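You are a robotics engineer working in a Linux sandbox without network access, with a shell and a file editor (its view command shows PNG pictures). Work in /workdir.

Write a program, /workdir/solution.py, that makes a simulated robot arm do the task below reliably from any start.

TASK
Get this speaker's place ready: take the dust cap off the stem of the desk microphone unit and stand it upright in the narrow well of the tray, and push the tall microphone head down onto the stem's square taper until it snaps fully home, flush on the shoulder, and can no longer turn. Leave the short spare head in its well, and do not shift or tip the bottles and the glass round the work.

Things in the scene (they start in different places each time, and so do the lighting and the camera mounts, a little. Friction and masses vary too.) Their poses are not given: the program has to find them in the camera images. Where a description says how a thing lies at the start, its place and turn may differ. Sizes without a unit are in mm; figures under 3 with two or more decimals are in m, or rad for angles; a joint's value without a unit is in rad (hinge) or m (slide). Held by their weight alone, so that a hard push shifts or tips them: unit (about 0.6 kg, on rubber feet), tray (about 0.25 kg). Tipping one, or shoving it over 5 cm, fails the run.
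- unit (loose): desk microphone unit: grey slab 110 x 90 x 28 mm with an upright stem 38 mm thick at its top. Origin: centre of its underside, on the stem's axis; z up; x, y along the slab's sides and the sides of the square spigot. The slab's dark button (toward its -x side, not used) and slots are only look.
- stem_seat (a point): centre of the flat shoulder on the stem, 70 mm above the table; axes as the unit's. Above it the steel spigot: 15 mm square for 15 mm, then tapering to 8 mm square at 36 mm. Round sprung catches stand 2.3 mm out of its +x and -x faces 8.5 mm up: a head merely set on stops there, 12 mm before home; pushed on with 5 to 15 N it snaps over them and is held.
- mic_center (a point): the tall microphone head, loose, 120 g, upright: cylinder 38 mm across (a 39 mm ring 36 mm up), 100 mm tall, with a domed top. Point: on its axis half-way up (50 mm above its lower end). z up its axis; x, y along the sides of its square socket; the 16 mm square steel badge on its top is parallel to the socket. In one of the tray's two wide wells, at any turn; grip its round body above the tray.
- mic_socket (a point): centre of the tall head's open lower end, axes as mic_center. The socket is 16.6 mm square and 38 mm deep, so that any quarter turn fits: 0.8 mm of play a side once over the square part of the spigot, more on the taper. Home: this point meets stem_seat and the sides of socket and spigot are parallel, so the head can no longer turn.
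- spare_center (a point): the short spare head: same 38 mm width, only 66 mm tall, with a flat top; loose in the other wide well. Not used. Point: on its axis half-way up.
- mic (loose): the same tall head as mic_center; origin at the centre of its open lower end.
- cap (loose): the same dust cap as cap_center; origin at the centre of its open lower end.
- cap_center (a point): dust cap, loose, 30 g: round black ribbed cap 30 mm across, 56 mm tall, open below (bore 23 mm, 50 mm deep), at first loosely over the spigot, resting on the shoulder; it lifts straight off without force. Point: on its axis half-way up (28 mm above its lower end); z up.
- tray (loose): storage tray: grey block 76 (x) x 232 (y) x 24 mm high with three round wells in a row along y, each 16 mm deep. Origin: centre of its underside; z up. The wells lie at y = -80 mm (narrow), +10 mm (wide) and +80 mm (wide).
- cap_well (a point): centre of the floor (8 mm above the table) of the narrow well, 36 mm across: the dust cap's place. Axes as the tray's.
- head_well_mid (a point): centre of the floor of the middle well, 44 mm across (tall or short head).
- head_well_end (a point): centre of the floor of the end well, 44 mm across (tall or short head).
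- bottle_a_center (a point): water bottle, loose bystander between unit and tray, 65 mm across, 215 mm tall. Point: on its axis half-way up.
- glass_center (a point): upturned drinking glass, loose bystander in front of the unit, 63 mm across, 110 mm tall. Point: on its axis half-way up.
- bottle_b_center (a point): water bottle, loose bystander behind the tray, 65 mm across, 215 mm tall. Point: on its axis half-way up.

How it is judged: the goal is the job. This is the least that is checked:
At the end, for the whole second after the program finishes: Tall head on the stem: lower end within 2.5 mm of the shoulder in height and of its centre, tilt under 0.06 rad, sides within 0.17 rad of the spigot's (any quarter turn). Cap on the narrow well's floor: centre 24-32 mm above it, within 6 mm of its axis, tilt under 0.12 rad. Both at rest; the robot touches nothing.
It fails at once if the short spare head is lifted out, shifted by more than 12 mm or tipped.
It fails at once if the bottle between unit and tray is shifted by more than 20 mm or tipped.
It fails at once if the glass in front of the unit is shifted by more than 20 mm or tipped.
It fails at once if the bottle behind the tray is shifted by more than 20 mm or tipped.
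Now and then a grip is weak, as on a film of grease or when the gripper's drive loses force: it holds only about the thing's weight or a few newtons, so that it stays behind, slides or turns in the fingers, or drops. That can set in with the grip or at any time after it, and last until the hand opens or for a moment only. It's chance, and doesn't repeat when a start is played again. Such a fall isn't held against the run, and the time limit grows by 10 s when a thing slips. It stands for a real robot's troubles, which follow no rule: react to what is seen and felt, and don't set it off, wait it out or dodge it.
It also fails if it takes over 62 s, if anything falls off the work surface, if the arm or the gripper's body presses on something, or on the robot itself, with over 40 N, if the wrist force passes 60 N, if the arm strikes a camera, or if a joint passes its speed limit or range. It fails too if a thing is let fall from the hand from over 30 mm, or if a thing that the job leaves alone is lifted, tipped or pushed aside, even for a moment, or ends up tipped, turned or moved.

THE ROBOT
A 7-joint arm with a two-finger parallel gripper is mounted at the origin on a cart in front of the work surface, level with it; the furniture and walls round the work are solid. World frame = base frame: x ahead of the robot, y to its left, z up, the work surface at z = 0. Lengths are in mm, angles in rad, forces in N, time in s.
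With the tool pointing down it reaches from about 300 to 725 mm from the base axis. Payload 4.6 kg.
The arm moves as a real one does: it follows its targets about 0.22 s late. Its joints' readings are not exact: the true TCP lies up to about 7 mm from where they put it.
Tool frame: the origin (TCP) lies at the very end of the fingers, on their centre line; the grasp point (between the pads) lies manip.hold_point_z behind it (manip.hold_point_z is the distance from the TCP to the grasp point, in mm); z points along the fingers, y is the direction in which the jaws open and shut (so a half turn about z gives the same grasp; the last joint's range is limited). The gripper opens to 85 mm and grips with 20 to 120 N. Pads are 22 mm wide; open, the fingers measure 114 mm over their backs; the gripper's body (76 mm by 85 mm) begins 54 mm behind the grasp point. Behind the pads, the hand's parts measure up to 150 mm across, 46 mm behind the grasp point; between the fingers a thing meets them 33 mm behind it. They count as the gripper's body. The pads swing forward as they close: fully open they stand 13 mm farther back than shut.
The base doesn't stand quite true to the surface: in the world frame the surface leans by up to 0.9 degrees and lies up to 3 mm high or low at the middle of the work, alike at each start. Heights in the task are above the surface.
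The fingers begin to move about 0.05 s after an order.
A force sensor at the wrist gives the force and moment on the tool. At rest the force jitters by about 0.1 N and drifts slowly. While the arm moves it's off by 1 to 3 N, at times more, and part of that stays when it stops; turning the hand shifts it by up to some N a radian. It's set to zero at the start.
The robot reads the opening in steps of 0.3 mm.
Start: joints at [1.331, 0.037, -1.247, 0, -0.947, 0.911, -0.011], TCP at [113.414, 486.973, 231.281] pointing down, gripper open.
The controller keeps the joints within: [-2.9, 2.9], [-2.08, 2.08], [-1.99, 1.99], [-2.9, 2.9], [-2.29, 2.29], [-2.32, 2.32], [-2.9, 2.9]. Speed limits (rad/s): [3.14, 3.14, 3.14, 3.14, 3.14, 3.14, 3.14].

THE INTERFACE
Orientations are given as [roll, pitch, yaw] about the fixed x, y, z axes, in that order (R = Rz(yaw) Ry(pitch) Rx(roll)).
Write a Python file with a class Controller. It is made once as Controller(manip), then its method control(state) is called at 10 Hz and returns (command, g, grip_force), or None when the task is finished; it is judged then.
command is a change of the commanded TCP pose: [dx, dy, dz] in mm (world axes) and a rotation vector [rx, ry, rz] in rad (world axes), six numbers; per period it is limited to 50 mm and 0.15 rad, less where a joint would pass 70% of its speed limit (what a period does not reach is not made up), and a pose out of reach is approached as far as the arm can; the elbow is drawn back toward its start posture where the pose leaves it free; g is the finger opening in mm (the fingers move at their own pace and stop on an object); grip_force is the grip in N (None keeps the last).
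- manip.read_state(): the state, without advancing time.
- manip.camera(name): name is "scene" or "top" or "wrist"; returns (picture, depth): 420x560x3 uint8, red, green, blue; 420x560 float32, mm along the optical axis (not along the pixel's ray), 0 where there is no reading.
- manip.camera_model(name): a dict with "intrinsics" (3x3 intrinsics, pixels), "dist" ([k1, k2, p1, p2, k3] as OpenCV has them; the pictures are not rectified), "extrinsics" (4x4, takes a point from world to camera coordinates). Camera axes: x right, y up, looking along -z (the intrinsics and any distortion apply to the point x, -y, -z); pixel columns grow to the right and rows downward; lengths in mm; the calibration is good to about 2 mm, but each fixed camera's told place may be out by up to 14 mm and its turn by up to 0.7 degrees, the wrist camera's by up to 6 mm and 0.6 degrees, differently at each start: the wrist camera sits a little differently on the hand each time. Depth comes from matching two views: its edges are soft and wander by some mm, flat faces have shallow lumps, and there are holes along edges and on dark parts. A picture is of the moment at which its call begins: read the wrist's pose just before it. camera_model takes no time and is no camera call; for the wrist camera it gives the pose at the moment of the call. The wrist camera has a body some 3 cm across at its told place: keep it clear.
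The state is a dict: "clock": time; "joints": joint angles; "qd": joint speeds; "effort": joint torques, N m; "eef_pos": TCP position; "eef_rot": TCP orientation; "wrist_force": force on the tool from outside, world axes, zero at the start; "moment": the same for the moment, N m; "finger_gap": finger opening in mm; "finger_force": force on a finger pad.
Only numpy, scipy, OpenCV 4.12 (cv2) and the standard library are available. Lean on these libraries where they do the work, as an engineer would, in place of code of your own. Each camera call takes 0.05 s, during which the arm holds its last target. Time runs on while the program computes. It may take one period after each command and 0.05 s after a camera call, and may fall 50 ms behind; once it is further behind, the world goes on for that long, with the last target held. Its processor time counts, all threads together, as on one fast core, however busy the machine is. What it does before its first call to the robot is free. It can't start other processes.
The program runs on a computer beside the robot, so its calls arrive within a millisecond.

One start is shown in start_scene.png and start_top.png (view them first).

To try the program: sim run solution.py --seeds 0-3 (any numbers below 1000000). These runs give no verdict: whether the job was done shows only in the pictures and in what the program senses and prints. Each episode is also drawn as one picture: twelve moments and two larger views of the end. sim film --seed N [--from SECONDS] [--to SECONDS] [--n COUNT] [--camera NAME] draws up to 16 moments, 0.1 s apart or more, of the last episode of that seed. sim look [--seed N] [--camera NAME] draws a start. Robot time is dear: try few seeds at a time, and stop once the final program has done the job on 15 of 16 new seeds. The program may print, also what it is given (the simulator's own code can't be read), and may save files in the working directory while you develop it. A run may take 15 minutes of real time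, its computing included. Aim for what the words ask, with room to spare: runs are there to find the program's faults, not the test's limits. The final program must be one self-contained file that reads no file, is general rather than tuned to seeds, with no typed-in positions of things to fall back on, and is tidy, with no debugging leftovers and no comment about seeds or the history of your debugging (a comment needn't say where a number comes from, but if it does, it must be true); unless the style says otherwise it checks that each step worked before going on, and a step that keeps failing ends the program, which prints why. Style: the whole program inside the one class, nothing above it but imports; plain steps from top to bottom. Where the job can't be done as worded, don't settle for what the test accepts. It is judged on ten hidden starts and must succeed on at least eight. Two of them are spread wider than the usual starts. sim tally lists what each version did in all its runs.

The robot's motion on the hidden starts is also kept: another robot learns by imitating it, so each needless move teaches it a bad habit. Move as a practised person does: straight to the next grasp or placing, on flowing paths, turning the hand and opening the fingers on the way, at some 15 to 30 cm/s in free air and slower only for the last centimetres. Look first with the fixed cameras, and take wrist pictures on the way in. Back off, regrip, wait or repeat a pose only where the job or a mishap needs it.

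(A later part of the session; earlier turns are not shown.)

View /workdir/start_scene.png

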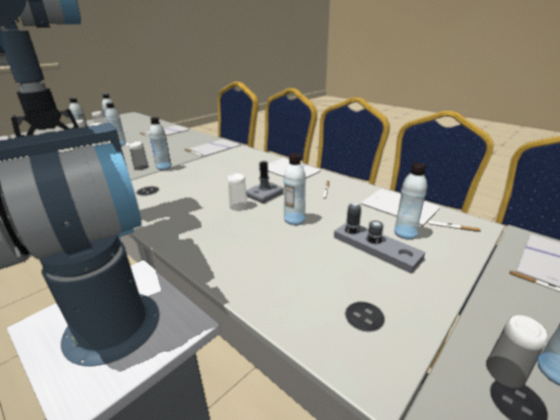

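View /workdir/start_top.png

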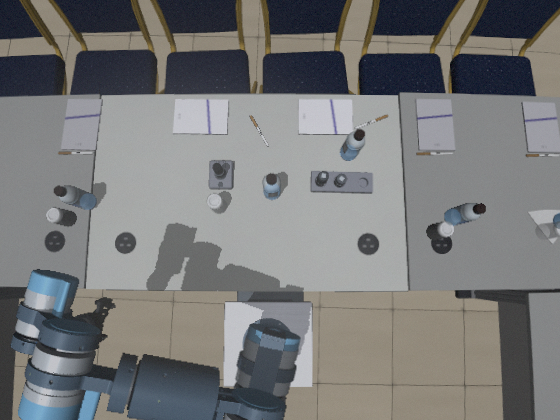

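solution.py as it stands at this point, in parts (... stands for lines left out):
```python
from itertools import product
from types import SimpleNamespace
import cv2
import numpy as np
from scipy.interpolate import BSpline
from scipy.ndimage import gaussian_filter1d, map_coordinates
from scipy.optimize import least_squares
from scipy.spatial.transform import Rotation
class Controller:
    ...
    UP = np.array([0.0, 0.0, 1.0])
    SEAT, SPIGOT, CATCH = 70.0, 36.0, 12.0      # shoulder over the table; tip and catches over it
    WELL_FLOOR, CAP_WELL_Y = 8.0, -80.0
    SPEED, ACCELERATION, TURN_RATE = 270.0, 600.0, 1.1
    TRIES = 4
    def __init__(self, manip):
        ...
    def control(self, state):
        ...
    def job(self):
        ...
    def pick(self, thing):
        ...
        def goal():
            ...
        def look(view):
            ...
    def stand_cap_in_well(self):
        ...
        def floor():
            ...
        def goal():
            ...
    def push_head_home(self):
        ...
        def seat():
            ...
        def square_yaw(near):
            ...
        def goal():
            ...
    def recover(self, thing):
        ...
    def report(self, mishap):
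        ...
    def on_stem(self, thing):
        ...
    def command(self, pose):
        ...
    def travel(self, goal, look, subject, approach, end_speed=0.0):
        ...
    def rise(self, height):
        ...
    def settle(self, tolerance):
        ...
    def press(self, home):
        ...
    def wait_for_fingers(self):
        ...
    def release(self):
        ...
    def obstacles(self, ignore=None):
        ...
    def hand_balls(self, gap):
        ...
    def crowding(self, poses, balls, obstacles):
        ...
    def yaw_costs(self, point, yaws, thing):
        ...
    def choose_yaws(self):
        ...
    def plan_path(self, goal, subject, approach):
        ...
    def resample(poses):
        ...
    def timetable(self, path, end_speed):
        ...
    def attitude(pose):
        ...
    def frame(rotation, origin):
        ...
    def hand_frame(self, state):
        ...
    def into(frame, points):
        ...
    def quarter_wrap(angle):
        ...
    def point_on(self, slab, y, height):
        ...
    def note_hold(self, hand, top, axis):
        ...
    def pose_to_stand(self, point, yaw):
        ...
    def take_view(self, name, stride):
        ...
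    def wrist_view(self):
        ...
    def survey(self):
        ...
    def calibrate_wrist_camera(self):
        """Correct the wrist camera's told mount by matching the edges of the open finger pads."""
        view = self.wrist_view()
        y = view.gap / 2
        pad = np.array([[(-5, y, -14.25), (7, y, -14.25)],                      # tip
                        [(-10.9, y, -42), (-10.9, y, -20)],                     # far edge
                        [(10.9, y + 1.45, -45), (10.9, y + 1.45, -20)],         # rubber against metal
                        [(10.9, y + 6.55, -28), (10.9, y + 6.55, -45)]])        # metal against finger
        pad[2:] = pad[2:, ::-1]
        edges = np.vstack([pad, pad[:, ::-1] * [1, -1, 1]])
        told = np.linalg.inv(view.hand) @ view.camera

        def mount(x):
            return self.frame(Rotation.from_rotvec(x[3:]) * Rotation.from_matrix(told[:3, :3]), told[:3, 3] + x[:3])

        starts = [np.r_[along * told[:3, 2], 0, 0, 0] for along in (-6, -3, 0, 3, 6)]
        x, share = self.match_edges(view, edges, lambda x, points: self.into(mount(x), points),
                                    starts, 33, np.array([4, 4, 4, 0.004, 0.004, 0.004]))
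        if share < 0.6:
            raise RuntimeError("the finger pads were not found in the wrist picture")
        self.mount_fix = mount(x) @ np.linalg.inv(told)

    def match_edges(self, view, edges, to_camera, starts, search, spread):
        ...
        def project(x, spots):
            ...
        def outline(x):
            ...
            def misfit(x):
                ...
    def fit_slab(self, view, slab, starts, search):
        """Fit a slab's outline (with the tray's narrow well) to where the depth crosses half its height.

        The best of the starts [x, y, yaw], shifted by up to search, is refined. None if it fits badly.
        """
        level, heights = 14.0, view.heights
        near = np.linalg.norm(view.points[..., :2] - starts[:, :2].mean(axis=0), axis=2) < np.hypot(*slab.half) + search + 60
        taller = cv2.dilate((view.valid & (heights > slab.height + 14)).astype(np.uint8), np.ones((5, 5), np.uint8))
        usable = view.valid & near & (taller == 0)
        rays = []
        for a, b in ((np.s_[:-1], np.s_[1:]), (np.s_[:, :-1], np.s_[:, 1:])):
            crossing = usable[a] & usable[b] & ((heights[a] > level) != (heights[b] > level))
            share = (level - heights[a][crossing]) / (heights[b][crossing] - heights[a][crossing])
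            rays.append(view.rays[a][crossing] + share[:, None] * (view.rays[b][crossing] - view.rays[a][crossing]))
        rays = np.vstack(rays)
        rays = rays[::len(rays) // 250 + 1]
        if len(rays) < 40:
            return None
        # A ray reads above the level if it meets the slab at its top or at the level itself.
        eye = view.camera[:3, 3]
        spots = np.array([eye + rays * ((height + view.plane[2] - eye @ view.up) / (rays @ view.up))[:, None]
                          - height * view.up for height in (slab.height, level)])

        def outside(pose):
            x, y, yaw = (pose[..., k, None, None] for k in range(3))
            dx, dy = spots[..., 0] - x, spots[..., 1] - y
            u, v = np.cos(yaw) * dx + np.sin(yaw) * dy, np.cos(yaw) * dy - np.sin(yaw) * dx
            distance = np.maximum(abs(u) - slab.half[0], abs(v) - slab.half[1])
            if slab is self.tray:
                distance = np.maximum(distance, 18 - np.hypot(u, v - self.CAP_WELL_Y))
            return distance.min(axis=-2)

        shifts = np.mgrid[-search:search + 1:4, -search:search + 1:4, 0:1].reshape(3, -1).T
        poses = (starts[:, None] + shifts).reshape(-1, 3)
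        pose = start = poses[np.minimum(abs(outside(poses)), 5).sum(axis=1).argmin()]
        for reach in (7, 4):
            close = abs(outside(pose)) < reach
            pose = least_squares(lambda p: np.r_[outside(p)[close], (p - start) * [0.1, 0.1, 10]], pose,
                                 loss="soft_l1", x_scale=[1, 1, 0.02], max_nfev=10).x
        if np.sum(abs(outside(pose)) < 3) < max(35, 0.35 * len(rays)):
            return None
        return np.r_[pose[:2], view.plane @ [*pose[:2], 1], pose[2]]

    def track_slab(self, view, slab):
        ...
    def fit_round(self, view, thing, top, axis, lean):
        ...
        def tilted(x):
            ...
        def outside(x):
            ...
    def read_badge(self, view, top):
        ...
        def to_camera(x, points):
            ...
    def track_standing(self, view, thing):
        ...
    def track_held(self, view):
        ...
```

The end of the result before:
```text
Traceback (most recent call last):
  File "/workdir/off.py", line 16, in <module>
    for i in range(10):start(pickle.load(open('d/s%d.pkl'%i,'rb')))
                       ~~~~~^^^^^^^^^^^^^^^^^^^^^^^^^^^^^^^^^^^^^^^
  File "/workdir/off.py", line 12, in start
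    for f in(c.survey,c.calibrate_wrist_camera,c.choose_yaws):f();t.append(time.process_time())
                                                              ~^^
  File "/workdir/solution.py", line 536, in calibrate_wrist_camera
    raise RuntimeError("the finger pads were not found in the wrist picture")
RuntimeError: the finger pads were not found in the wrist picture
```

```bash
cd /workdir; python3 - <<'E'
s=open('solution.py').read()
s=s.replace("[(-5, y, -14.25), (7, y, -14.25)]","[(7, y, -14.25), (-5, y, -14.25)]").replace("[(-10.9, y, -42), (-10.9, y, -20)]","[(-10.9, y, -20), (-10.9, y, -42)]").replace("        pad[2:] = pad[2:, ::-1]\n","")
open('solution.py','w').write(s)
E
export OMP_NUM_THREADS=1 OPENBLAS_NUM_THREADS=1; python3 off.py; wc solution.py
```

```text
[502.88 189.83   0.48   2.64] [551.76 -72.34   0.41   0.18] 80 5 [ 3.13 -2.97  0.82] [ 0.4 -0.6 -0.6] [0.49 0.12 0.02]
[516.5  -85.47  -4.67   0.53] [512.96 215.37  -2.78  -0.07] 10 5 [2.29 3.43 0.04] [1.1 1.1 1. ] [0.14 0.12 0.01]
[483.79 273.57   4.44   2.7 ] [ 541.19 -149.77    4.05   -0.39] 10 5 [ 4.57 -0.7  -1.4 ] [0.6 1.1 1.1] [0.19 0.13 0.01]
[ 396.85 -234.17   -4.46    2.82] [593.75 184.75  -6.62  -0.36] 80 5 [-3.87 -1.96 -3.62] [0.8 1.7 2. ] [0.24 0.13 0.01]
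[ 445.76 -173.71   10.75    0.13] [419.44 218.08   6.86  -0.29] 80 5 [-0.59 -0.99  1.48] [1.2 1.6 1.8] [0.2  0.12 0.01]
[483.61 232.96  -8.56   2.68] [ 512.97 -143.84   -8.13   -0.28] 10 5 [-0.95 -0.4  -5.74] [ 0.3 -0.9 -1.4] [0.24 0.12 0.01]
[409.71 260.42   8.02   3.02] [ 534.29 -229.47   12.42   -0.15] 10 5 [-0.2  -2.35  3.32] [1.1 1.4 1.5] [0.24 0.13 0.01]
[ 503.08 -264.61   -3.09    2.88] [483.39 125.56  -3.81   0.25] 80 5 [-0.25  1.88  0.23] [ 0.3 -0.5 -0.6] [0.22 0.13 0.02]
[ 559.29 -121.59    9.79    0.34] [593.4  256.86   7.9    0.35] 10 5 [ 0.72 -2.67  1.04] [1.1 1.6 1.5] [0.24 0.14 0.01]
[390.42 310.48   0.91   0.31] [ 544.93 -147.26    1.64   -0.12] 80 5 [1.38 2.12 0.4 ] [ 0.4 -0.8 -0.9] [0.18 0.12 0.01]
[502.88 190.06   0.32   2.66] [551.94 -71.03   0.34   0.19] 80 5 [ 3.11 -3.06  0.8 ] [ 0.4 -0.5 -0.6] [0.14 0.15 0.01]
2 [418.73 296.62 307.7 ] [502.77 193.54   5.91   2.66] True [502.17 193.94 131.81] [502.32 193.31 131.91] False [ 5.55 15.15  9.01]
3 [448.3  263.3  306.15] [500.73 193.84   5.89   2.65] True [502.35 193.48 131.55] [501.83 193.33 131.9 ] False [ 5.79 18.05  8.71]
4 [471.13 234.95 300.55] [501.   192.83   5.82   2.67] True [502.1  192.87 131.68] [501.51 192.9  131.85] False [ 6.42 16.14  7.81]
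5 [486.69 215.14 288.7 ] [501.96 191.88   5.72   2.63] True [502.53 191.97 131.49] [501.51 192.36 131.77] False [ 6.38 14.55  9.6 ]
6 [495.8  203.07 271.1 ] [501.48 192.28   5.56   2.65] True [501.94 191.84 131.42] [502.58 191.71 131.65] False [ 6.77 15.4  10.13]
7 [500.64 196.66 248.63] [503.21 190.72   5.49   2.66] True [502.06 192.34 131.49] [501.36 191.68 131.55] False [ 5.9  14.15  9.88]
8 [502.89 193.75 223.55] [502.65 190.54   5.37   2.68] True [501.85 191.84 131.11] [501.82 191.12 131.44] False [ 6.08 13.18  9.52]
9 [503.71 192.65 197.85] [501.   191.96   5.27   2.66] True [501.78 191.5  131.06] [500.98 191.76 131.34] False [ 6.24 14.2  10.52]
10 [503.98 192.34 175.48] [500.61 191.9    5.17   2.66] True [501.67 191.76 131.05] [501.61 191.34 131.25] False [ 6.06 13.87  6.79]
11 [503.86 192.22 158.84] [501.23 191.57   5.11   2.67] True [501.61 191.69 130.99] [501.48 191.32 131.17] False [ 5.75 14.85  7.69]
12 [503.78 192.17 151.55] [502.63 190.51   5.12   2.68] True [501.68 191.6  131.  ] [501.85 190.98 131.14] False [ 6.16 15.04  9.03]
13 [503.82 192.15 150.45] [501.51 191.38   5.08   2.68] True [501.56 191.78 130.99] [501.41 191.29 131.1 ] False [ 5.68 13.93  7.34]
14 [503.84 192.13 150.28] [502.57 190.6    5.07   2.68] True [501.62 191.83 130.93] [501.77 191.02 131.08] False [ 6.22 13.91  9.12]
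15 [503.88 192.16 150.25] [500.35 191.86   5.06   2.66] True [501.73 191.67 130.95] [500.64 191.72 131.07] False [ 5.93 15.14  9.56]
16 [584.38 -54.94 307.99] [500.93 188.24   4.47   2.66] True [500.18 188.52 130.25] [500.41 190.19 130.71] False [ 6.26 11.04 10.41]
17 [580.18 -86.49 306.78] [552.44 -72.65   6.14   0.19] True [549.27 -63.19 112.3 ] [ 567.81 -151.11   14.14] 1.2813803412158002 [ 5.63 19.47 45.51]
18 [ 574.26 -112.26  300.91] [552.12 -72.71   6.02   0.19] True [548.61 -63.29 112.61] [ 567.57 -151.2    14.07] 1.284606529522765 [ 5.52 11.01 37.18]
19 [ 569.44 -129.98  288.64] [551.84 -73.15   6.03   0.19] True [548.75 -63.01 112.4 ] [ 567.33 -151.3    14.04] 1.2803782342399666 [ 5.08 11.56 41.45]
20 [ 566.43 -140.58  269.52] [551.77 -73.16   5.9    0.19] True [548.65 -63.   112.19] [ 567.04 -151.52   13.95] 1.2824187085049863 [ 5.79  9.39 39.56]
21 [ 564.91 -146.24  243.29] [551.56 -73.3    5.79   0.19] True [548.36 -62.68 112.26] [ 566.8  -151.66   13.86] 1.2751860080111614 [ 6.94 12.99 43.63]
22 [ 564.03 -148.78  211.29] [551.31 -73.45   5.62   0.19] True [548.09 -62.51 111.47] [ 566.59 -151.83   13.71] None [ 7.82 13.77 46.84]
23 [ 563.68 -149.72  177.12] [551.12 -73.29   5.49   0.19] False [547.89 -62.48 111.33] [ 566.52 -151.77   13.58] None [ 6.2  10.57  2.2 ]
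24 [ 563.76 -150.05  145.8 ] [551.23 -73.65   5.4    0.19] False [547.84 -62.68 111.22] [ 566.33 -152.     13.47] None [ 5.89 12.65  2.86]
25 [ 563.56 -150.05  122.38] [550.89 -73.47   5.32   0.19] False [547.65 -62.66 111.13] [ 566.18 -151.97   13.38] None [ 6.53 11.07  1.95]
26 [ 563.45 -150.03  112.08] [550.85 -73.46   5.25   0.19] False [547.55 -62.64 111.05] [ 566.   -151.97   13.3 ] None [ 5.78 11.72  1.88]
27 [ 563.62 -150.08  110.56] [550.92 -73.41   5.25   0.19] False [547.55 -62.6  111.02] [ 566.08 -151.92   13.27] None [ 5.26 10.89  1.84]
28 [ 563.86 -150.15  110.35] [550.86 -73.47   5.26   0.19] False [547.52 -62.63 111.02] [ 566.   -151.95   13.27] None [ 4.08 11.07  2.16]
29 [ 563.38 -150.01  110.05] [550.83 -73.3    5.26   0.19] False [547.48 -62.53 111.02] [ 566.01 -151.85   13.26] None [ 5.27 11.65  2.15]
30 [590.53 -92.57 308.84] [552.8  -73.22   6.01   0.19] True [549.21 -62.92 112.19] [ 567.35 -151.67   13.71] 1.2782478241413266 [ 6.9  15.02 45.33]
31 [578.86 -82.45 307.28] [552.74 -72.22   6.08   0.19] True [549.47 -62.37 112.44] [ 567.76 -151.05   13.94] 1.2794752688423157 [ 6.56 16.02 40.77]
32 [566.96 -73.58 300.73] [553.34 -72.95   6.18   0.19] True [549.51 -62.18 112.12] [ 568.15 -151.29   14.08] 1.2823949167463273 [ 6.65 11.6  44.8 ]
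33 [557.83 -67.18 288.5 ] [553.38 -72.29   6.2    0.19] True [549.35 -61.8  112.63] [ 568.19 -151.04   14.15] 1.2854241690115853 [ 7.34 12.63 53.98]
34 [552.33 -63.45 270.52] [553.13 -72.16   6.18   0.19] True [549.55 -61.66 112.83] [ 568.29 -150.8    14.17] 1.2821722343138384 [ 6.07 13.53 56.91]
35 [549.44 -61.5  246.82] [552.94 -72.47   6.12   0.19] True [549.23 -61.8  112.74] [ 568.2  -150.89   14.14] 1.2793390801527151 [ 6.89 12.56 65.09]
36 [548.04 -60.59 218.96] [553.02 -72.04   6.     0.19] True [549.32 -61.9  112.48] [ 567.97 -150.73   14.06] 1.2831917331196803 [ 4.4  11.84 39.43]
37 [547.18 -60.21 189.91] [552.56 -72.02   5.93   0.19] True [548.97 -62.09 112.36] [ 567.89 -150.57   13.98] 1.2779385474832528 [ 6.13 12.68 52.09]
38 [547.38 -60.15 164.38] [552.23 -72.13   5.79   0.19] True [548.57 -61.6  112.16] [ 567.59 -150.62   13.87] 1.289359861632044 [ 6.08 11.63 43.35]
39 [547.19 -60.11 145.15] [552.21 -71.94   5.74   0.19] True [548.38 -61.41 112.2 ] [ 567.43 -150.51   13.79] 1.281480748611622 [ 4.29  9.28 42.44]
  716  4292 37482 solution.py
```

```bash
cd /workdir; python3 - <<'E'
s=open('solution.py').read()
old=s[s.index("        pose = start = poses["):s.index("        return np.r_[pose[:2], view.plane")]
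new='''        x = start = np.r_[poses[np.minimum(abs(outside(poses)), 5).sum(axis=1).argmin()], 0]

        def misfit(x):
            return outside(x[:3]) - x[3]        # x[3] allows for rounded and blurred edges

        for reach in (7, 3.5):
            close = abs(misfit(x)) < reach
            x = least_squares(lambda x: np.r_[misfit(x)[close], (x - start) * [0.1, 0.1, 10, 1]], x,
                              loss="soft_l1", x_scale=[1, 1, 0.02, 1], max_nfev=10).x
        if np.sum(abs(misfit(x)) < 3) < max(35, 0.35 * len(rays)):
            return None
'''
s=s.replace(old,new).replace("np.r_[pose[:2], view.plane @ [*pose[:2], 1], pose[2]]","np.r_[x[:2], view.plane @ [*x[:2], 1], x[2]]")
open('solution.py','w').write(s)
E
export OMP_NUM_THREADS=1 OPENBLAS_NUM_THREADS=1; python3 off.py | sed -n 12,26p | cut -c1-110
cat > tail.py <<'E'

import os, pickle, time, sys
Base = Controller
class Spy:
    def __init__(s, m, c): s.m=m; s.c=c; s.hold_point_z=m.hold_point_z; s.n=0
    def read_state(s): s.st=s.m.read_state(); return s.st
    def camera_model(s,n): s.cm=s.m.camera_model(n); return s.cm
    def camera(s,n):
        r=s.m.camera(n)
        pickle.dump((n,s.st,s.cm,r[0],r[1].astype(np.float16) if n=='wrist' else r[1]),open('%s/p%06.2f_%s.pkl'%(s.c.dir,s.st['clock'],n),'wb'))
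        return r
class Controller(Base):
    def __init__(s, m):
        k=0
        while True:
            try: s.dir='/workdir/r/%03d'%k; os.makedirs(s.dir); break
            except FileExistsError: k+=1
        print('log',s.dir); s.f=open(s.dir+'/log','w',buffering=1)
        Base.__init__(s,Spy(m,s))
    def control(s, st):
        t=time.process_time(); r=Base.control(s,st); t=time.process_time()-t
        g=s.steps; names=[]
        while g is not None and hasattr(g,'gi_code'): names.append(g.gi_code.co_name[:7]); g=g.gi_yieldfrom
        f=lambda a,p=1:' '.join('%.*f'%(p,x) for x in a)
        h=s.held
        try: extra=('H '+f(h.hand_top)+' ax '+f(h.hand_axis[:2],3)) if h else ''; extra+=' U '+f(s.unit.pose[:3])+' %.3f'%s.unit.pose[3]+' T '+f(s.tray.pose[:3])+' c '+f(s.cap.top)+' h '+f(s.head.top)+' %s'%(s.head.turn and round(s.head.turn,3))
        except Exception as e: extra=''
        s.f.write('%.2f %s | p %s y %.2f | t %s %.2f | F %s | g %.1f %.0f | %dms | %s\n'%(st['clock'],'/'.join(names[1:]),f(st['eef_pos']),st['eef_rot'][2],f(s.target[:3]),s.target[3],f(st['wrist_force']),st['finger_gap'],st['finger_force'],t*1000,extra))
        return r
E
cat > go <<'E'
#!/bin/bash
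cd /workdir; cat solution.py tail.py > dbg.py; sim run dbg.py --seeds $1
E
chmod +x go; df -h . | tail -1; ./go 0; cat r/000/log
```

```text
2 [418.73 296.62 307.7 ] [502.5  195.39   5.91   2.66] True [502.17 193.95 131.81] [502.04 195.16 131.91] Fals
3 [448.3  263.3  306.15] [503.1  194.41   5.9    2.66] True [502.35 193.48 131.55] [502.13 194.82 131.9 ] Fals
4 [471.13 234.95 300.55] [502.72 193.53   5.82   2.66] True [502.1  192.87 131.68] [502.05 194.16 131.86] Fals
5 [486.69 215.14 288.7 ] [502.81 193.17   5.72   2.67] True [502.53 191.97 131.49] [502.18 193.68 131.77] Fals
6 [495.8  203.07 271.1 ] [502.91 192.86   5.57   2.67] True [501.93 191.83 131.42] [502.35 193.2  131.65] Fals
7 [500.64 196.66 248.63] [502.63 192.72   5.48   2.66] True [502.06 192.34 131.49] [502.61 192.84 131.55] Fals
8 [502.89 193.75 223.55] [502.73 192.71   5.37   2.67] True [501.85 191.84 131.11] [502.37 192.88 131.44] Fals
9 [503.71 192.65 197.85] [502.6  192.62   5.28   2.67] True [501.76 191.5  131.05] [502.03 192.88 131.34] Fals
10 [503.98 192.34 175.48] [502.19 192.46   5.18   2.66] True [501.67 191.76 131.05] [501.88 192.78 131.24] Fal
11 [503.86 192.22 158.84] [502.37 192.56   5.11   2.66] True [501.61 191.69 130.99] [501.82 192.79 131.17] Fal
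12 [503.78 192.17 151.55] [502.2  192.32   5.11   2.67] True [501.74 191.68 130.87] [501.73 192.66 131.13] Fal
13 [503.82 192.15 150.45] [502.3  192.5    5.08   2.66] True [501.56 191.78 130.99] [501.69 192.67 131.1 ] Fal
14 [503.84 192.13 150.28] [502.06 192.42   5.07   2.67] True [501.43 191.97 130.91] [501.69 192.61 131.08] Fal
15 [503.88 192.16 150.25] [502.32 192.36   5.07   2.67] True [501.71 191.67 130.96] [501.74 192.62 131.08] Fal
16 [584.38 -54.94 307.99] [501.49 187.22   4.47   2.66] True [500.18 188.52 130.25] [501.19 189.94 130.71] Fal
/dev/vda        252G  2.0G   80G   3% /
seed 0: ran (11.54 s, 0.19 s of it while the program computed)
  peaks (forces smoothed over 0.04 s; joint_speed as a share of its limit): {'wrist_N': 17.36, 'joint_speed': 0.19}
  printed:
    log /workdir/r/000
    10.2 s: the hand met something on its way
    Stopped: no recovery
seed 0 drawn, picture: /workdir/pics/film_13_0.png
1 run
0.00 pick/travel | p 113.3 486.8 231.1 y 1.34 | t 117.1 484.0 231.4 1.34 | F 0.0 0.0 0.0 | g 85.4 0 | 746ms |  U 502.6 189.6 0.3 2.659 T 551.8 -71.2 0.3 c 502.6 189.6 126.3 h 549.9 -61.4 108.3 None
0.39 pick/travel | p 113.4 486.9 231.2 y 1.34 | t 125.3 477.6 232.2 1.34 | F -0.3 0.1 -0.1 | g 79.8 0 | 0ms |  U 502.6 189.6 0.3 2.659 T 551.8 -71.2 0.3 c 502.6 189.6 126.3 h 549.9 -61.4 108.3 None
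0.49 pick/travel | p 114.8 486.3 231.8 y 1.34 | t 138.4 467.7 233.2 1.32 | F -0.4 0.5 -0.0 | g 66.2 0 | 1ms |  U 502.6 189.6 0.3 2.659 T 551.8 -71.2 0.3 c 502.6 189.6 126.3 h 549.9 -61.4 108.3 None
0.59 pick/travel | p 119.2 483.1 232.1 y 1.34 | t 156.1 454.1 234.4 1.28 | F -1.3 0.8 -0.6 | g 52.6 0 | 0ms |  U 502.6 189.6 0.3 2.659 T 551.8 -71.2 0.3 c 502.6 189.6 126.3 h 549.9 -61.4 108.3 None
0.69 pick/travel | p 127.6 476.5 232.7 y 1.33 | t 177.3 438.0 235.5 1.23 | F -1.3 0.8 -0.1 | g 52.1 0 | 1ms |  U 502.6 189.6 0.3 2.659 T 551.8 -71.2 0.3 c 502.6 189.6 126.3 h 549.9 -61.4 108.3 None
0.79 pick/travel | p 140.5 466.9 233.6 y 1.31 | t 198.5 421.7 236.5 1.17 | F -0.9 0.8 -0.7 | g 52.1 0 | 1ms |  U 502.6 189.6 0.3 2.659 T 551.8 -71.2 0.3 c 502.6 189.6 126.3 h 549.9 -61.4 108.3 None
0.89 pick/travel | p 157.4 454.3 234.7 y 1.28 | t 219.8 405.5 237.3 1.11 | F -0.4 -0.5 -0.8 | g 52.1 0 | 1ms |  U 502.6 189.6 0.3 2.659 T 551.8 -71.2 0.3 c 502.6 189.6 126.3 h 549.9 -61.4 108.3 None
0.99 pick/travel | p 176.8 439.8 235.8 y 1.23 | t 241.1 389.3 237.9 1.05 | F 0.1 0.4 -0.4 | g 52.1 0 | 1ms |  U 502.6 189.6 0.3 2.659 T 551.8 -71.2 0.3 c 502.6 189.6 126.3 h 549.9 -61.4 108.3 None
1.09 pick/travel | p 197.3 424.3 236.8 y 1.18 | t 262.3 373.0 238.3 0.99 | F 0.4 0.1 0.0 | g 52.1 0 | 1ms |  U 502.6 189.6 0.3 2.659 T 551.8 -71.2 0.3 c 502.6 189.6 126.3 h 549.9 -61.4 108.3 None
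1.19 pick/travel | p 218.3 408.4 237.6 y 1.12 | t 283.6 356.8 238.4 0.94 | F 1.0 -0.4 -0.1 | g 52.1 0 | 0ms |  U 502.6 189.6 0.3 2.659 T 551.8 -71.2 0.3 c 502.6 189.6 126.3 h 549.9 -61.4 108.3 None
1.29 pick/travel | p 239.4 392.3 238.2 y 1.06 | t 304.9 340.5 237.9 0.88 | F 0.2 -0.7 -0.1 | g 52.1 0 | 0ms |  U 502.6 189.6 0.3 2.659 T 551.8 -71.2 0.3 c 502.6 189.6 126.3 h 549.9 -61.4 108.3 None
1.39 pick/travel | p 260.6 376.2 238.5 y 1.00 | t 326.2 324.3 236.9 0.83 | F 1.2 0.3 -0.3 | g 52.1 0 | 1ms |  U 502.6 189.6 0.3 2.659 T 551.8 -71.2 0.3 c 502.6 189.6 126.3 h 549.9 -61.4 108.3 None
1.49 pick/travel | p 281.8 360.0 238.6 y 0.94 | t 347.5 308.0 235.1 0.78 | F 2.0 0.1 -0.1 | g 52.1 0 | 1ms |  U 502.6 189.6 0.3 2.659 T 551.8 -71.2 0.3 c 502.6 189.6 126.3 h 549.9 -61.4 108.3 None
1.59 pick/travel | p 302.3 343.1 237.7 y 0.89 | t 368.7 291.8 232.5 0.72 | F 1.3 -0.1 0.4 | g 52.1 0 | 1ms |  U 502.6 189.6 0.3 2.659 T 551.8 -71.2 0.3 c 502.6 189.6 126.3 h 549.9 -61.4 108.3 None
1.69 pick/travel | p 323.6 326.9 236.5 y 0.84 | t 389.9 275.7 229.2 0.67 | F 2.0 -1.2 -0.5 | g 52.1 0 | 1ms |  U 502.6 189.6 0.3 2.659 T 551.8 -71.2 0.3 c 502.6 189.6 126.3 h 549.9 -61.4 108.3 None
1.79 pick/travel | p 344.9 311.0 234.8 y 0.78 | t 410.9 259.6 225.1 0.62 | F 1.2 -0.5 -0.4 | g 52.1 0 | 1ms |  U 502.6 189.6 0.3 2.659 T 551.8 -71.2 0.3 c 502.6 189.6 126.3 h 549.9 -61.4 108.3 None
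1.89 pick/travel | p 366.0 294.8 232.3 y 0.73 | t 431.8 243.7 219.7 0.57 | F 3.4 -1.1 0.3 | g 52.1 0 | 0ms |  U 502.6 189.6 0.3 2.659 T 551.8 -71.2 0.3 c 502.6 189.6 126.3 h 549.9 -61.4 108.3 None
1.99 pick/travel | p 387.1 278.7 229.2 y 0.68 | t 451.7 228.5 212.7 0.52 | F 2.7 -0.9 0.2 | g 52.1 0 | 1ms |  U 502.6 189.6 0.3 2.659 T 551.8 -71.2 0.3 c 502.6 189.6 126.3 h 549.9 -61.4 108.3 None
2.09 pick/travel | p 408.1 262.7 225.0 y 0.63 | t 469.3 215.0 203.9 0.48 | F 2.8 -1.5 -0.0 | g 52.1 0 | 1ms |  U 502.6 189.6 0.3 2.659 T 551.8 -71.2 0.3 c 502.6 189.6 126.3 h 549.9 -61.4 108.3 None
2.19 pick/travel | p 428.6 247.0 219.6 y 0.58 | t 489.7 201.0 189.3 0.43 | F 2.2 -1.7 -0.2 | g 52.1 0 | 55ms |  U 502.3 194.4 5.6 2.662 T 551.5 -66.3 5.6 c 501.6 193.0 131.4 h 549.6 -56.5 113.6 None
2.34 pick/travel | p 454.8 226.2 209.6 y 0.52 | t 500.4 193.2 167.6 0.40 | F 3.4 -1.4 0.2 | g 52.1 0 | 49ms |  U 502.6 193.9 5.6 2.665 T 551.8 -66.9 5.6 c 501.5 192.6 131.6 h 549.9 -57.1 113.6 None
2.49 pick/travel | p 476.3 210.3 197.2 y 0.46 | t 501.6 192.1 145.4 0.40 | F 2.6 -2.4 -0.0 | g 52.1 0 | 57ms |  U 503.0 193.2 5.4 2.668 T 552.2 -67.6 5.5 c 501.6 192.1 131.2 h 550.2 -57.8 113.5 None
2.64 pick/travel | p 492.6 199.6 179.9 y 0.42 | t 501.6 191.9 127.6 0.40 | F 3.6 -2.7 0.0 | g 52.1 0 | 50ms |  U 503.2 192.7 5.3 2.667 T 552.3 -68.1 5.3 c 501.7 191.7 131.0 h 550.4 -58.3 113.3 None
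2.79 pick/travel | p 499.1 194.6 158.5 y 0.41 | t 501.5 191.9 114.3 0.40 | F 3.7 -2.3 -0.6 | g 52.1 0 | 47ms |  U 503.2 192.5 5.2 2.667 T 552.3 -68.3 5.2 c 501.4 191.9 130.9 h 550.4 -58.4 113.2 None
2.94 pick/travel | p 501.0 192.9 139.0 y 0.40 | t 501.5 191.7 105.9 0.40 | F 3.9 -2.1 -0.2 | g 52.1 0 | 46ms |  U 503.1 192.4 5.1 2.667 T 552.3 -68.4 5.1 c 501.4 191.6 131.0 h 550.3 -58.6 113.1 None
3.09 pick/travel | p 501.4 192.4 123.3 y 0.40 | t 501.4 191.6 101.9 0.40 | F 3.4 -1.6 0.0 | g 52.1 0 | 52ms |  U 503.0 192.4 5.1 2.666 T 552.2 -68.4 5.1 c 501.3 191.6 130.8 h 550.2 -58.5 113.1 None
3.24 pick/travel | p 501.5 192.2 112.2 y 0.40 | t 501.3 191.6 101.8 0.40 | F 3.4 -2.6 -0.0 | g 52.1 0 | 1ms |  U 503.0 192.4 5.1 2.666 T 552.2 -68.4 5.1 c 501.3 191.6 130.8 h 550.2 -58.5 113.1 None
3.34 pick/settle | p 501.5 192.0 107.3 y 0.40 | t 501.3 191.6 101.8 0.40 | F 3.3 -2.8 -0.3 | g 52.1 0 | 0ms |  U 503.0 192.4 5.1 2.666 T 552.2 -68.4 5.1 c 501.3 191.6 130.8 h 550.2 -58.5 113.1 None
3.44 pick/settle | p 501.4 191.9 104.4 y 0.40 | t 501.3 191.6 101.8 0.40 | F 3.2 -2.4 -0.0 | g 52.1 0 | 0ms |  U 503.0 192.4 5.1 2.666 T 552.2 -68.4 5.1 c 501.3 191.6 130.8 h 550.2 -58.5 113.1 None
3.54 pick/wait_fo | p 501.4 191.9 103.1 y 0.40 | t 501.3 191.6 101.8 0.40 | F 3.3 -2.5 -0.2 | g 52.1 0 | 0ms |  U 503.0 192.4 5.1 2.666 T 552.2 -68.4 5.1 c 501.3 191.6 130.8 h 550.2 -58.5 113.1 None
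3.64 pick/wait_fo | p 501.5 191.8 102.5 y 0.40 | t 501.3 191.6 101.8 0.40 | F 3.2 -2.5 -0.3 | g 46.2 0 | 0ms |  U 503.0 192.4 5.1 2.666 T 552.2 -68.4 5.1 c 501.3 191.6 130.8 h 550.2 -58.5 113.1 None
3.74 pick/wait_fo | p 501.4 191.8 102.3 y 0.40 | t 501.3 191.6 101.8 0.40 | F 3.1 -2.6 -0.1 | g 31.2 0 | 0ms |  U 503.0 192.4 5.1 2.666 T 552.2 -68.4 5.1 c 501.3 191.6 130.8 h 550.2 -58.5 113.1 None
3.84 pick/wait_fo | p 501.6 191.9 102.3 y 0.40 | t 501.3 191.6 101.8 0.40 | F 1.9 -2.3 7.8 | g 29.1 26 | 0ms |  U 503.0 192.4 5.1 2.666 T 552.2 -68.4 5.1 c 501.3 191.6 130.8 h 550.2 -58.5 113.1 None
3.94 stand_c/travel | p 501.5 191.9 102.2 y 0.40 | t 501.3 191.6 110.9 0.40 | F 3.0 -2.4 1.6 | g 29.1 25 | 43ms | H -0.5 0.1 -28.6 ax -0.005 -0.004 U 503.0 192.4 5.1 2.666 T 552.2 -68.4 5.1 c 501.1 191.6 130.8 h 550.2 -58.5 113.1 None
4.09 stand_c/travel | p 501.5 191.9 102.2 y 0.40 | t 501.3 191.6 133.3 0.40 | F 3.2 -2.2 0.8 | g 29.4 16 | 30ms | H -0.3 0.3 -28.7 ax -0.003 0.002 U 503.0 192.4 5.1 2.666 T 552.2 -68.4 5.1 c 501.4 191.5 130.8 h 550.2 -58.5 113.1 None
4.24 stand_c/travel | p 501.4 191.8 106.4 y 0.40 | t 502.8 189.4 152.9 0.39 | F 3.4 -2.7 -0.7 | g 29.4 16 | 36ms | H -0.6 0.2 -28.6 ax -0.004 0.006 U 503.0 192.4 5.1 2.666 T 552.2 -68.4 5.1 c 500.9 191.4 135.0 h 550.2 -58.5 113.1 None
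4.39 stand_c/travel | p 501.6 191.8 122.5 y 0.40 | t 515.9 169.6 155.3 0.34 | F 2.8 -1.9 -0.7 | g 29.4 16 | 26ms | H -0.5 0.0 -28.7 ax -0.006 -0.004 U 503.0 192.4 5.1 2.666 T 552.2 -68.4 5.1 c 501.2 191.6 151.2 h 550.2 -58.5 113.1 None
4.54 stand_c/travel | p 503.0 190.3 141.6 y 0.40 | t 535.1 138.5 157.1 0.25 | F 3.1 -1.1 -0.2 | g 29.4 16 | 30ms | H -0.6 0.3 -28.6 ax -0.007 0.002 U 503.0 192.4 5.1 2.666 T 552.2 -68.4 5.1 c 502.6 189.9 170.2 h 550.2 -58.5 113.1 None
4.69 stand_c/travel | p 510.4 178.4 151.9 y 0.36 | t 554.5 103.5 158.4 0.15 | F 2.2 -2.6 0.1 | g 29.4 16 | 33ms | H -0.7 0.1 -28.7 ax -0.011 -0.001 U 503.0 192.4 5.1 2.666 T 552.2 -68.4 5.1 c 509.8 178.0 180.6 h 550.2 -58.5 113.1 None
4.84 stand_c/travel | p 525.6 154.6 155.7 y 0.29 | t 570.7 66.9 159.2 0.05 | F 3.1 -2.5 -0.3 | g 29.4 16 | 43ms | H -0.5 0.1 -28.7 ax -0.007 -0.003 U 503.0 192.4 5.1 2.666 T 552.2 -68.4 5.1 c 525.1 154.4 184.4 h 550.2 -58.5 113.1 None
4.99 stand_c/travel | p 543.9 123.5 157.8 y 0.20 | t 581.3 28.4 159.7 -0.06 | F 4.7 -2.9 -0.1 | g 29.4 16 | 40ms | H -0.5 0.0 -28.7 ax -0.009 -0.001 U 503.0 192.4 5.1 2.666 T 552.2 -68.4 5.1 c 543.3 123.3 186.4 h 550.2 -58.5 113.1 None
5.14 stand_c/travel | p 561.2 88.5 159.0 y 0.10 | t 585.1 -11.4 159.8 -0.16 | F 2.0 -4.0 -2.4 | g 29.4 16 | 42ms | H -0.5 -0.1 -28.6 ax -0.005 -0.006 U 503.0 192.4 5.1 2.666 T 552.2 -68.4 5.1 c 560.7 88.5 187.6 h 550.2 -58.5 113.1 None
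5.29 stand_c/travel | p 574.5 51.1 159.6 y 0.00 | t 583.3 -51.4 159.7 -0.26 | F 4.5 -4.6 -0.7 | g 29.4 16 | 43ms | H -0.5 0.1 -28.7 ax -0.004 0.000 U 503.0 192.4 5.1 2.666 T 552.2 -68.4 5.1 c 574.0 51.0 188.4 h 550.2 -58.5 113.1 None
5.44 stand_c/travel | p 582.0 12.0 159.9 y -0.10 | t 578.5 -89.9 156.5 -0.36 | F 3.5 -4.1 0.2 | g 29.4 16 | 35ms | H -0.6 0.2 -28.7 ax -0.007 0.004 U 503.0 192.4 5.1 2.666 T 552.2 -68.4 5.1 c 581.4 11.9 188.6 h 550.2 -58.5 113.1 None
5.59 stand_c/travel | p 583.7 -27.8 159.9 y -0.20 | t 573.1 -121.4 144.3 -0.44 | F 2.9 -4.1 0.4 | g 29.4 16 | 52ms | H -0.6 -0.0 -28.6 ax -0.011 -0.001 U 503.0 192.4 5.1 2.666 T 552.2 -68.4 5.1 c 583.2 -27.7 188.6 h 550.2 -58.5 113.1 None
5.74 stand_c/travel | p 581.1 -66.8 158.7 y -0.30 | t 569.2 -142.7 121.9 -0.48 | F 4.1 -6.1 1.2 | g 29.4 16 | 87ms | H -0.5 0.2 -28.6 ax -0.007 0.002 U 503.0 192.4 5.1 2.666 T 552.2 -72.5 5.6 c 580.6 -66.8 187.4 h 550.3 -62.7 113.6 None
5.89 stand_c/travel | p 576.8 -101.6 151.1 y -0.39 | t 567.5 -150.0 97.5 -0.50 | F 3.3 -7.3 1.2 | g 29.4 16 | 48ms | H -0.6 0.1 -28.6 ax -0.008 0.002 U 503.0 192.4 5.1 2.666 T 552.0 -72.7 5.6 c 576.2 -101.5 179.7 h 550.0 -62.9 113.6 None
6.04 stand_c/travel | p 572.4 -128.2 134.4 y -0.45 | t 567.1 -151.2 76.8 -0.50 | F 3.9 -7.0 0.6 | g 29.4 16 | 56ms | H -0.5 0.1 -28.6 ax -0.006 0.002 U 503.0 192.4 5.1 2.666 T 551.5 -73.0 5.5 c 571.8 -128.0 163.0 h 549.6 -63.2 113.5 None
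6.19 stand_c/travel | p 569.4 -142.8 111.7 y -0.48 | t 566.6 -151.5 60.8 -0.50 | F 2.9 -7.3 -0.2 | g 29.4 16 | 66ms | H -0.6 -0.0 -28.6 ax -0.011 -0.000 U 503.0 192.4 5.1 2.666 T 551.1 -73.2 5.4 c 568.8 -142.5 140.3 h 549.2 -63.4 113.4 None
6.34 stand_c/travel | p 567.9 -148.5 89.7 y -0.49 | t 566.5 -151.7 49.5 -0.50 | F 2.8 -6.9 -0.1 | g 29.4 16 | 51ms | H -0.4 0.1 -28.7 ax -0.001 -0.001 U 503.0 192.4 5.1 2.666 T 550.8 -73.4 5.3 c 567.5 -148.4 118.3 h 548.8 -63.6 113.3 None
6.49 stand_c/travel | p 567.2 -150.4 71.3 y -0.50 | t 566.2 -151.9 42.9 -0.50 | F 2.6 -6.4 -1.2 | g 29.4 16 | 51ms | H -0.5 0.1 -28.7 ax -0.007 0.005 U 503.0 192.4 5.1 2.666 T 550.7 -73.4 5.2 c 566.7 -150.2 100.0 h 548.7 -63.6 113.2 None
6.64 stand_c/travel | p 566.8 -151.1 57.4 y -0.50 | t 565.8 -151.5 41.0 -0.50 | F 3.5 -6.7 -0.3 | g 29.4 16 | 55ms | H -0.4 0.2 -28.6 ax -0.005 -0.000 U 503.0 192.4 5.1 2.666 T 550.3 -73.1 5.1 c 566.4 -151.0 86.1 h 548.3 -63.3 113.1 None
6.79 stand_c/settle | p 566.5 -151.5 48.2 y -0.50 | t 565.8 -151.5 41.0 -0.50 | F 3.2 -6.7 -0.6 | g 29.4 16 | 0ms | H -0.4 0.2 -28.6 ax -0.005 -0.000 U 503.0 192.4 5.1 2.666 T 550.3 -73.1 5.1 c 566.4 -151.0 86.1 h 548.3 -63.3 113.1 None
6.89 stand_c/settle | p 566.3 -151.5 44.6 y -0.50 | t 565.8 -151.5 41.0 -0.50 | F 3.4 -6.7 0.3 | g 29.4 16 | 1ms | H -0.4 0.2 -28.6 ax -0.005 -0.000 U 503.0 192.4 5.1 2.666 T 550.3 -73.1 5.1 c 566.4 -151.0 86.1 h 548.3 -63.3 113.1 None
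6.99 stand_c/settle | p 566.1 -151.4 42.7 y -0.50 | t 565.8 -151.5 41.0 -0.50 | F 3.5 -6.4 -0.1 | g 29.4 16 | 0ms | H -0.4 0.2 -28.6 ax -0.005 -0.000 U 503.0 192.4 5.1 2.666 T 550.3 -73.1 5.1 c 566.4 -151.0 86.1 h 548.3 -63.3 113.1 None
7.09 stand_c/release/wait_fo | p 566.0 -151.4 41.9 y -0.50 | t 565.8 -151.5 41.0 -0.50 | F 3.0 -6.3 -0.3 | g 29.4 16 | 0ms |  U 503.0 192.4 5.1 2.666 T 550.3 -73.1 5.1 c 566.4 -151.0 86.1 h 548.3 -63.3 113.1 None
7.19 stand_c/release/wait_fo | p 566.0 -151.4 41.6 y -0.50 | t 565.8 -151.5 41.0 -0.50 | F 3.3 -6.4 0.4 | g 35.2 0 | 0ms |  U 503.0 192.4 5.1 2.666 T 550.3 -73.1 5.1 c 566.4 -151.0 86.1 h 548.3 -63.3 113.1 None
7.29 pick/travel | p 566.0 -151.4 41.4 y -0.50 | t 565.8 -151.6 50.1 -0.50 | F 3.1 -6.1 0.0 | g 50.2 0 | 88ms |  U 503.0 192.4 5.1 2.666 T 550.3 -73.2 5.1 c 565.6 -151.0 69.4 h 548.3 -63.4 113.1 None
7.49 pick/travel | p 566.0 -151.4 41.3 y -0.50 | t 565.8 -151.6 72.5 -0.50 | F 3.2 -6.4 0.2 | g 57.9 0 | 55ms |  U 503.0 192.4 5.1 2.666 T 550.2 -73.2 5.1 c 565.6 -151.1 69.4 h 548.3 -63.4 113.1 None
7.64 pick/travel | p 565.7 -151.3 45.6 y -0.50 | t 565.2 -148.3 108.0 -0.50 | F 3.2 -6.5 -1.0 | g 60.1 0 | 37ms |  U 503.0 192.4 5.1 2.666 T 550.3 -73.2 5.1 c 565.7 -151.1 69.4 h 548.4 -63.4 113.1 None
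7.79 pick/travel | p 565.9 -151.4 62.0 y -0.50 | t 562.2 -132.8 144.6 -0.52 | F 3.5 -6.0 -0.8 | g 60.1 0 | 41ms |  U 503.0 192.4 5.1 2.666 T 550.4 -73.2 5.1 c 565.7 -151.0 69.4 h 548.4 -63.4 113.1 None
7.94 pick/travel | p 566.0 -149.9 90.4 y -0.50 | t 557.9 -111.0 165.4 -0.55 | F 3.1 -6.6 0.3 | g 60.1 0 | 31ms |  U 503.0 192.4 5.1 2.666 T 550.5 -73.2 5.2 c 565.8 -151.1 69.4 h 548.5 -63.4 113.2 None
8.09 pick/travel | p 564.6 -140.2 124.4 y -0.51 | t 552.8 -83.8 163.7 -0.58 | F 3.1 -6.7 0.8 | g 60.1 0 | 32ms |  U 503.0 192.4 5.1 2.666 T 550.8 -73.1 5.3 c 566.1 -150.9 69.6 h 548.8 -63.3 113.3 None
8.24 pick/travel | p 561.2 -122.3 151.2 y -0.53 | t 548.6 -64.0 147.4 -0.60 | F 3.4 -7.0 1.4 | g 60.1 0 | 96ms |  U 503.0 192.4 5.1 2.666 T 551.1 -73.0 5.4 c 566.5 -150.8 69.7 h 548.1 -61.7 112.3 None
8.39 pick/travel | p 556.8 -98.8 162.2 y -0.56 | t 548.2 -62.2 123.5 -0.60 | F 2.9 -7.1 1.7 | g 60.1 0 | 92ms |  U 503.0 192.4 5.1 2.666 T 551.3 -72.9 5.6 c 566.7 -150.7 69.9 h 548.2 -62.2 112.1 1.282
8.54 pick/travel | p 552.3 -77.0 155.5 y -0.58 | t 548.1 -62.2 104.1 -0.60 | F 3.0 -6.2 0.4 | g 60.1 0 | 82ms |  U 503.0 192.4 5.1 2.666 T 551.7 -72.7 5.7 c 567.0 -150.5 69.9 h 548.0 -62.2 112.0 1.284
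8.69 pick/travel | p 549.2 -66.3 136.8 y -0.59 | t 547.9 -62.3 89.7 -0.60 | F 2.7 -6.7 -0.1 | g 60.1 0 | 93ms |  U 503.0 192.4 5.1 2.666 T 551.8 -72.4 5.7 c 567.2 -150.2 70.0 h 547.8 -62.3 112.2 1.283
8.84 pick/travel | p 548.7 -63.3 116.8 y -0.60 | t 547.8 -62.2 79.8 -0.60 | F 2.7 -6.7 -0.4 | g 60.1 0 | 64ms |  U 503.0 192.4 5.1 2.666 T 551.9 -72.3 5.6 c 567.2 -150.1 69.9 h 547.8 -62.1 112.0 1.284
8.99 pick/travel | p 548.2 -62.5 99.6 y -0.60 | t 547.7 -62.1 74.8 -0.60 | F 2.8 -7.4 0.7 | g 60.1 0 | 84ms |  U 503.0 192.4 5.1 2.666 T 551.8 -72.1 5.6 c 567.1 -149.9 69.9 h 547.7 -62.0 111.9 1.282
9.14 pick/travel | p 548.0 -62.2 87.0 y -0.60 | t 547.6 -61.7 74.2 -0.60 | F 3.3 -6.7 0.3 | g 60.1 0 | 84ms |  U 503.0 192.4 5.1 2.666 T 551.8 -72.2 5.5 c 567.1 -150.0 69.8 h 547.6 -61.7 112.2 1.28
9.29 pick/settle | p 547.9 -62.0 79.2 y -0.60 | t 547.6 -61.7 74.2 -0.60 | F 3.3 -6.9 -0.4 | g 60.1 0 | 0ms |  U 503.0 192.4 5.1 2.666 T 551.8 -72.2 5.5 c 567.1 -150.0 69.8 h 547.6 -61.7 112.2 1.28
9.39 pick/settle | p 547.8 -61.9 76.6 y -0.60 | t 547.6 -61.7 74.2 -0.60 | F 2.7 -6.7 0.1 | g 60.1 0 | 0ms |  U 503.0 192.4 5.1 2.666 T 551.8 -72.2 5.5 c 567.1 -150.0 69.8 h 547.6 -61.7 112.2 1.28
9.49 pick/wait_fo | p 547.8 -61.7 75.4 y -0.60 | t 547.6 -61.7 74.2 -0.60 | F 2.9 -6.9 0.0 | g 60.1 0 | 0ms |  U 503.0 192.4 5.1 2.666 T 551.8 -72.2 5.5 c 567.1 -150.0 69.8 h 547.6 -61.7 112.2 1.28
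9.59 pick/wait_fo | p 547.8 -61.6 74.9 y -0.60 | t 547.6 -61.7 74.2 -0.60 | F 3.2 -6.9 -0.1 | g 54.2 0 | 0ms |  U 503.0 192.4 5.1 2.666 T 551.8 -72.2 5.5 c 567.1 -150.0 69.8 h 547.6 -61.7 112.2 1.28
9.69 pick/wait_fo | p 547.7 -61.6 74.7 y -0.60 | t 547.6 -61.7 74.2 -0.60 | F 3.2 -6.7 -0.0 | g 39.2 0 | 0ms |  U 503.0 192.4 5.1 2.666 T 551.8 -72.2 5.5 c 567.1 -150.0 69.8 h 547.6 -61.7 112.2 1.28
9.79 pick/wait_fo | p 548.0 -61.7 74.9 y -0.60 | t 547.6 -61.7 74.2 -0.60 | F -0.5 -7.4 17.0 | g 36.3 58 | 0ms |  U 503.0 192.4 5.1 2.666 T 551.8 -72.2 5.5 c 567.1 -150.0 69.8 h 547.6 -61.7 112.2 1.28
9.89 push_he/travel | p 548.0 -61.7 74.9 y -0.60 | t 547.6 -61.7 83.3 -0.60 | F -0.5 -7.7 17.1 | g 36.3 58 | 49ms | H -0.3 0.1 -37.0 ax -0.026 -0.000 U 503.0 192.4 5.1 2.666 T 551.8 -72.2 5.5 c 567.1 -150.0 69.8 h 547.7 -61.6 111.9 1.28
10.04 push_he/travel | p 548.0 -61.7 74.9 y -0.60 | t 547.6 -61.7 105.8 -0.60 | F -0.5 -7.6 15.6 | g 36.3 58 | 38ms | H -0.6 -0.2 -37.1 ax -0.036 -0.006 U 503.0 192.4 5.1 2.666 T 551.8 -72.2 5.5 c 567.1 -150.0 69.8 h 547.6 -61.2 112.0 1.28
10.19  | p 547.6 -61.6 78.6 y -0.60 | t 547.6 -61.7 105.8 -0.60 | F 3.0 -6.2 -2.1 | g 36.0 60 | 29ms | H -0.7 -0.1 -37.1 ax -0.037 -0.003 U 503.0 192.4 5.1 2.666 T 551.8 -72.2 5.5 c 567.1 -150.0 69.8 h 547.1 -61.1 115.7 1.28
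```

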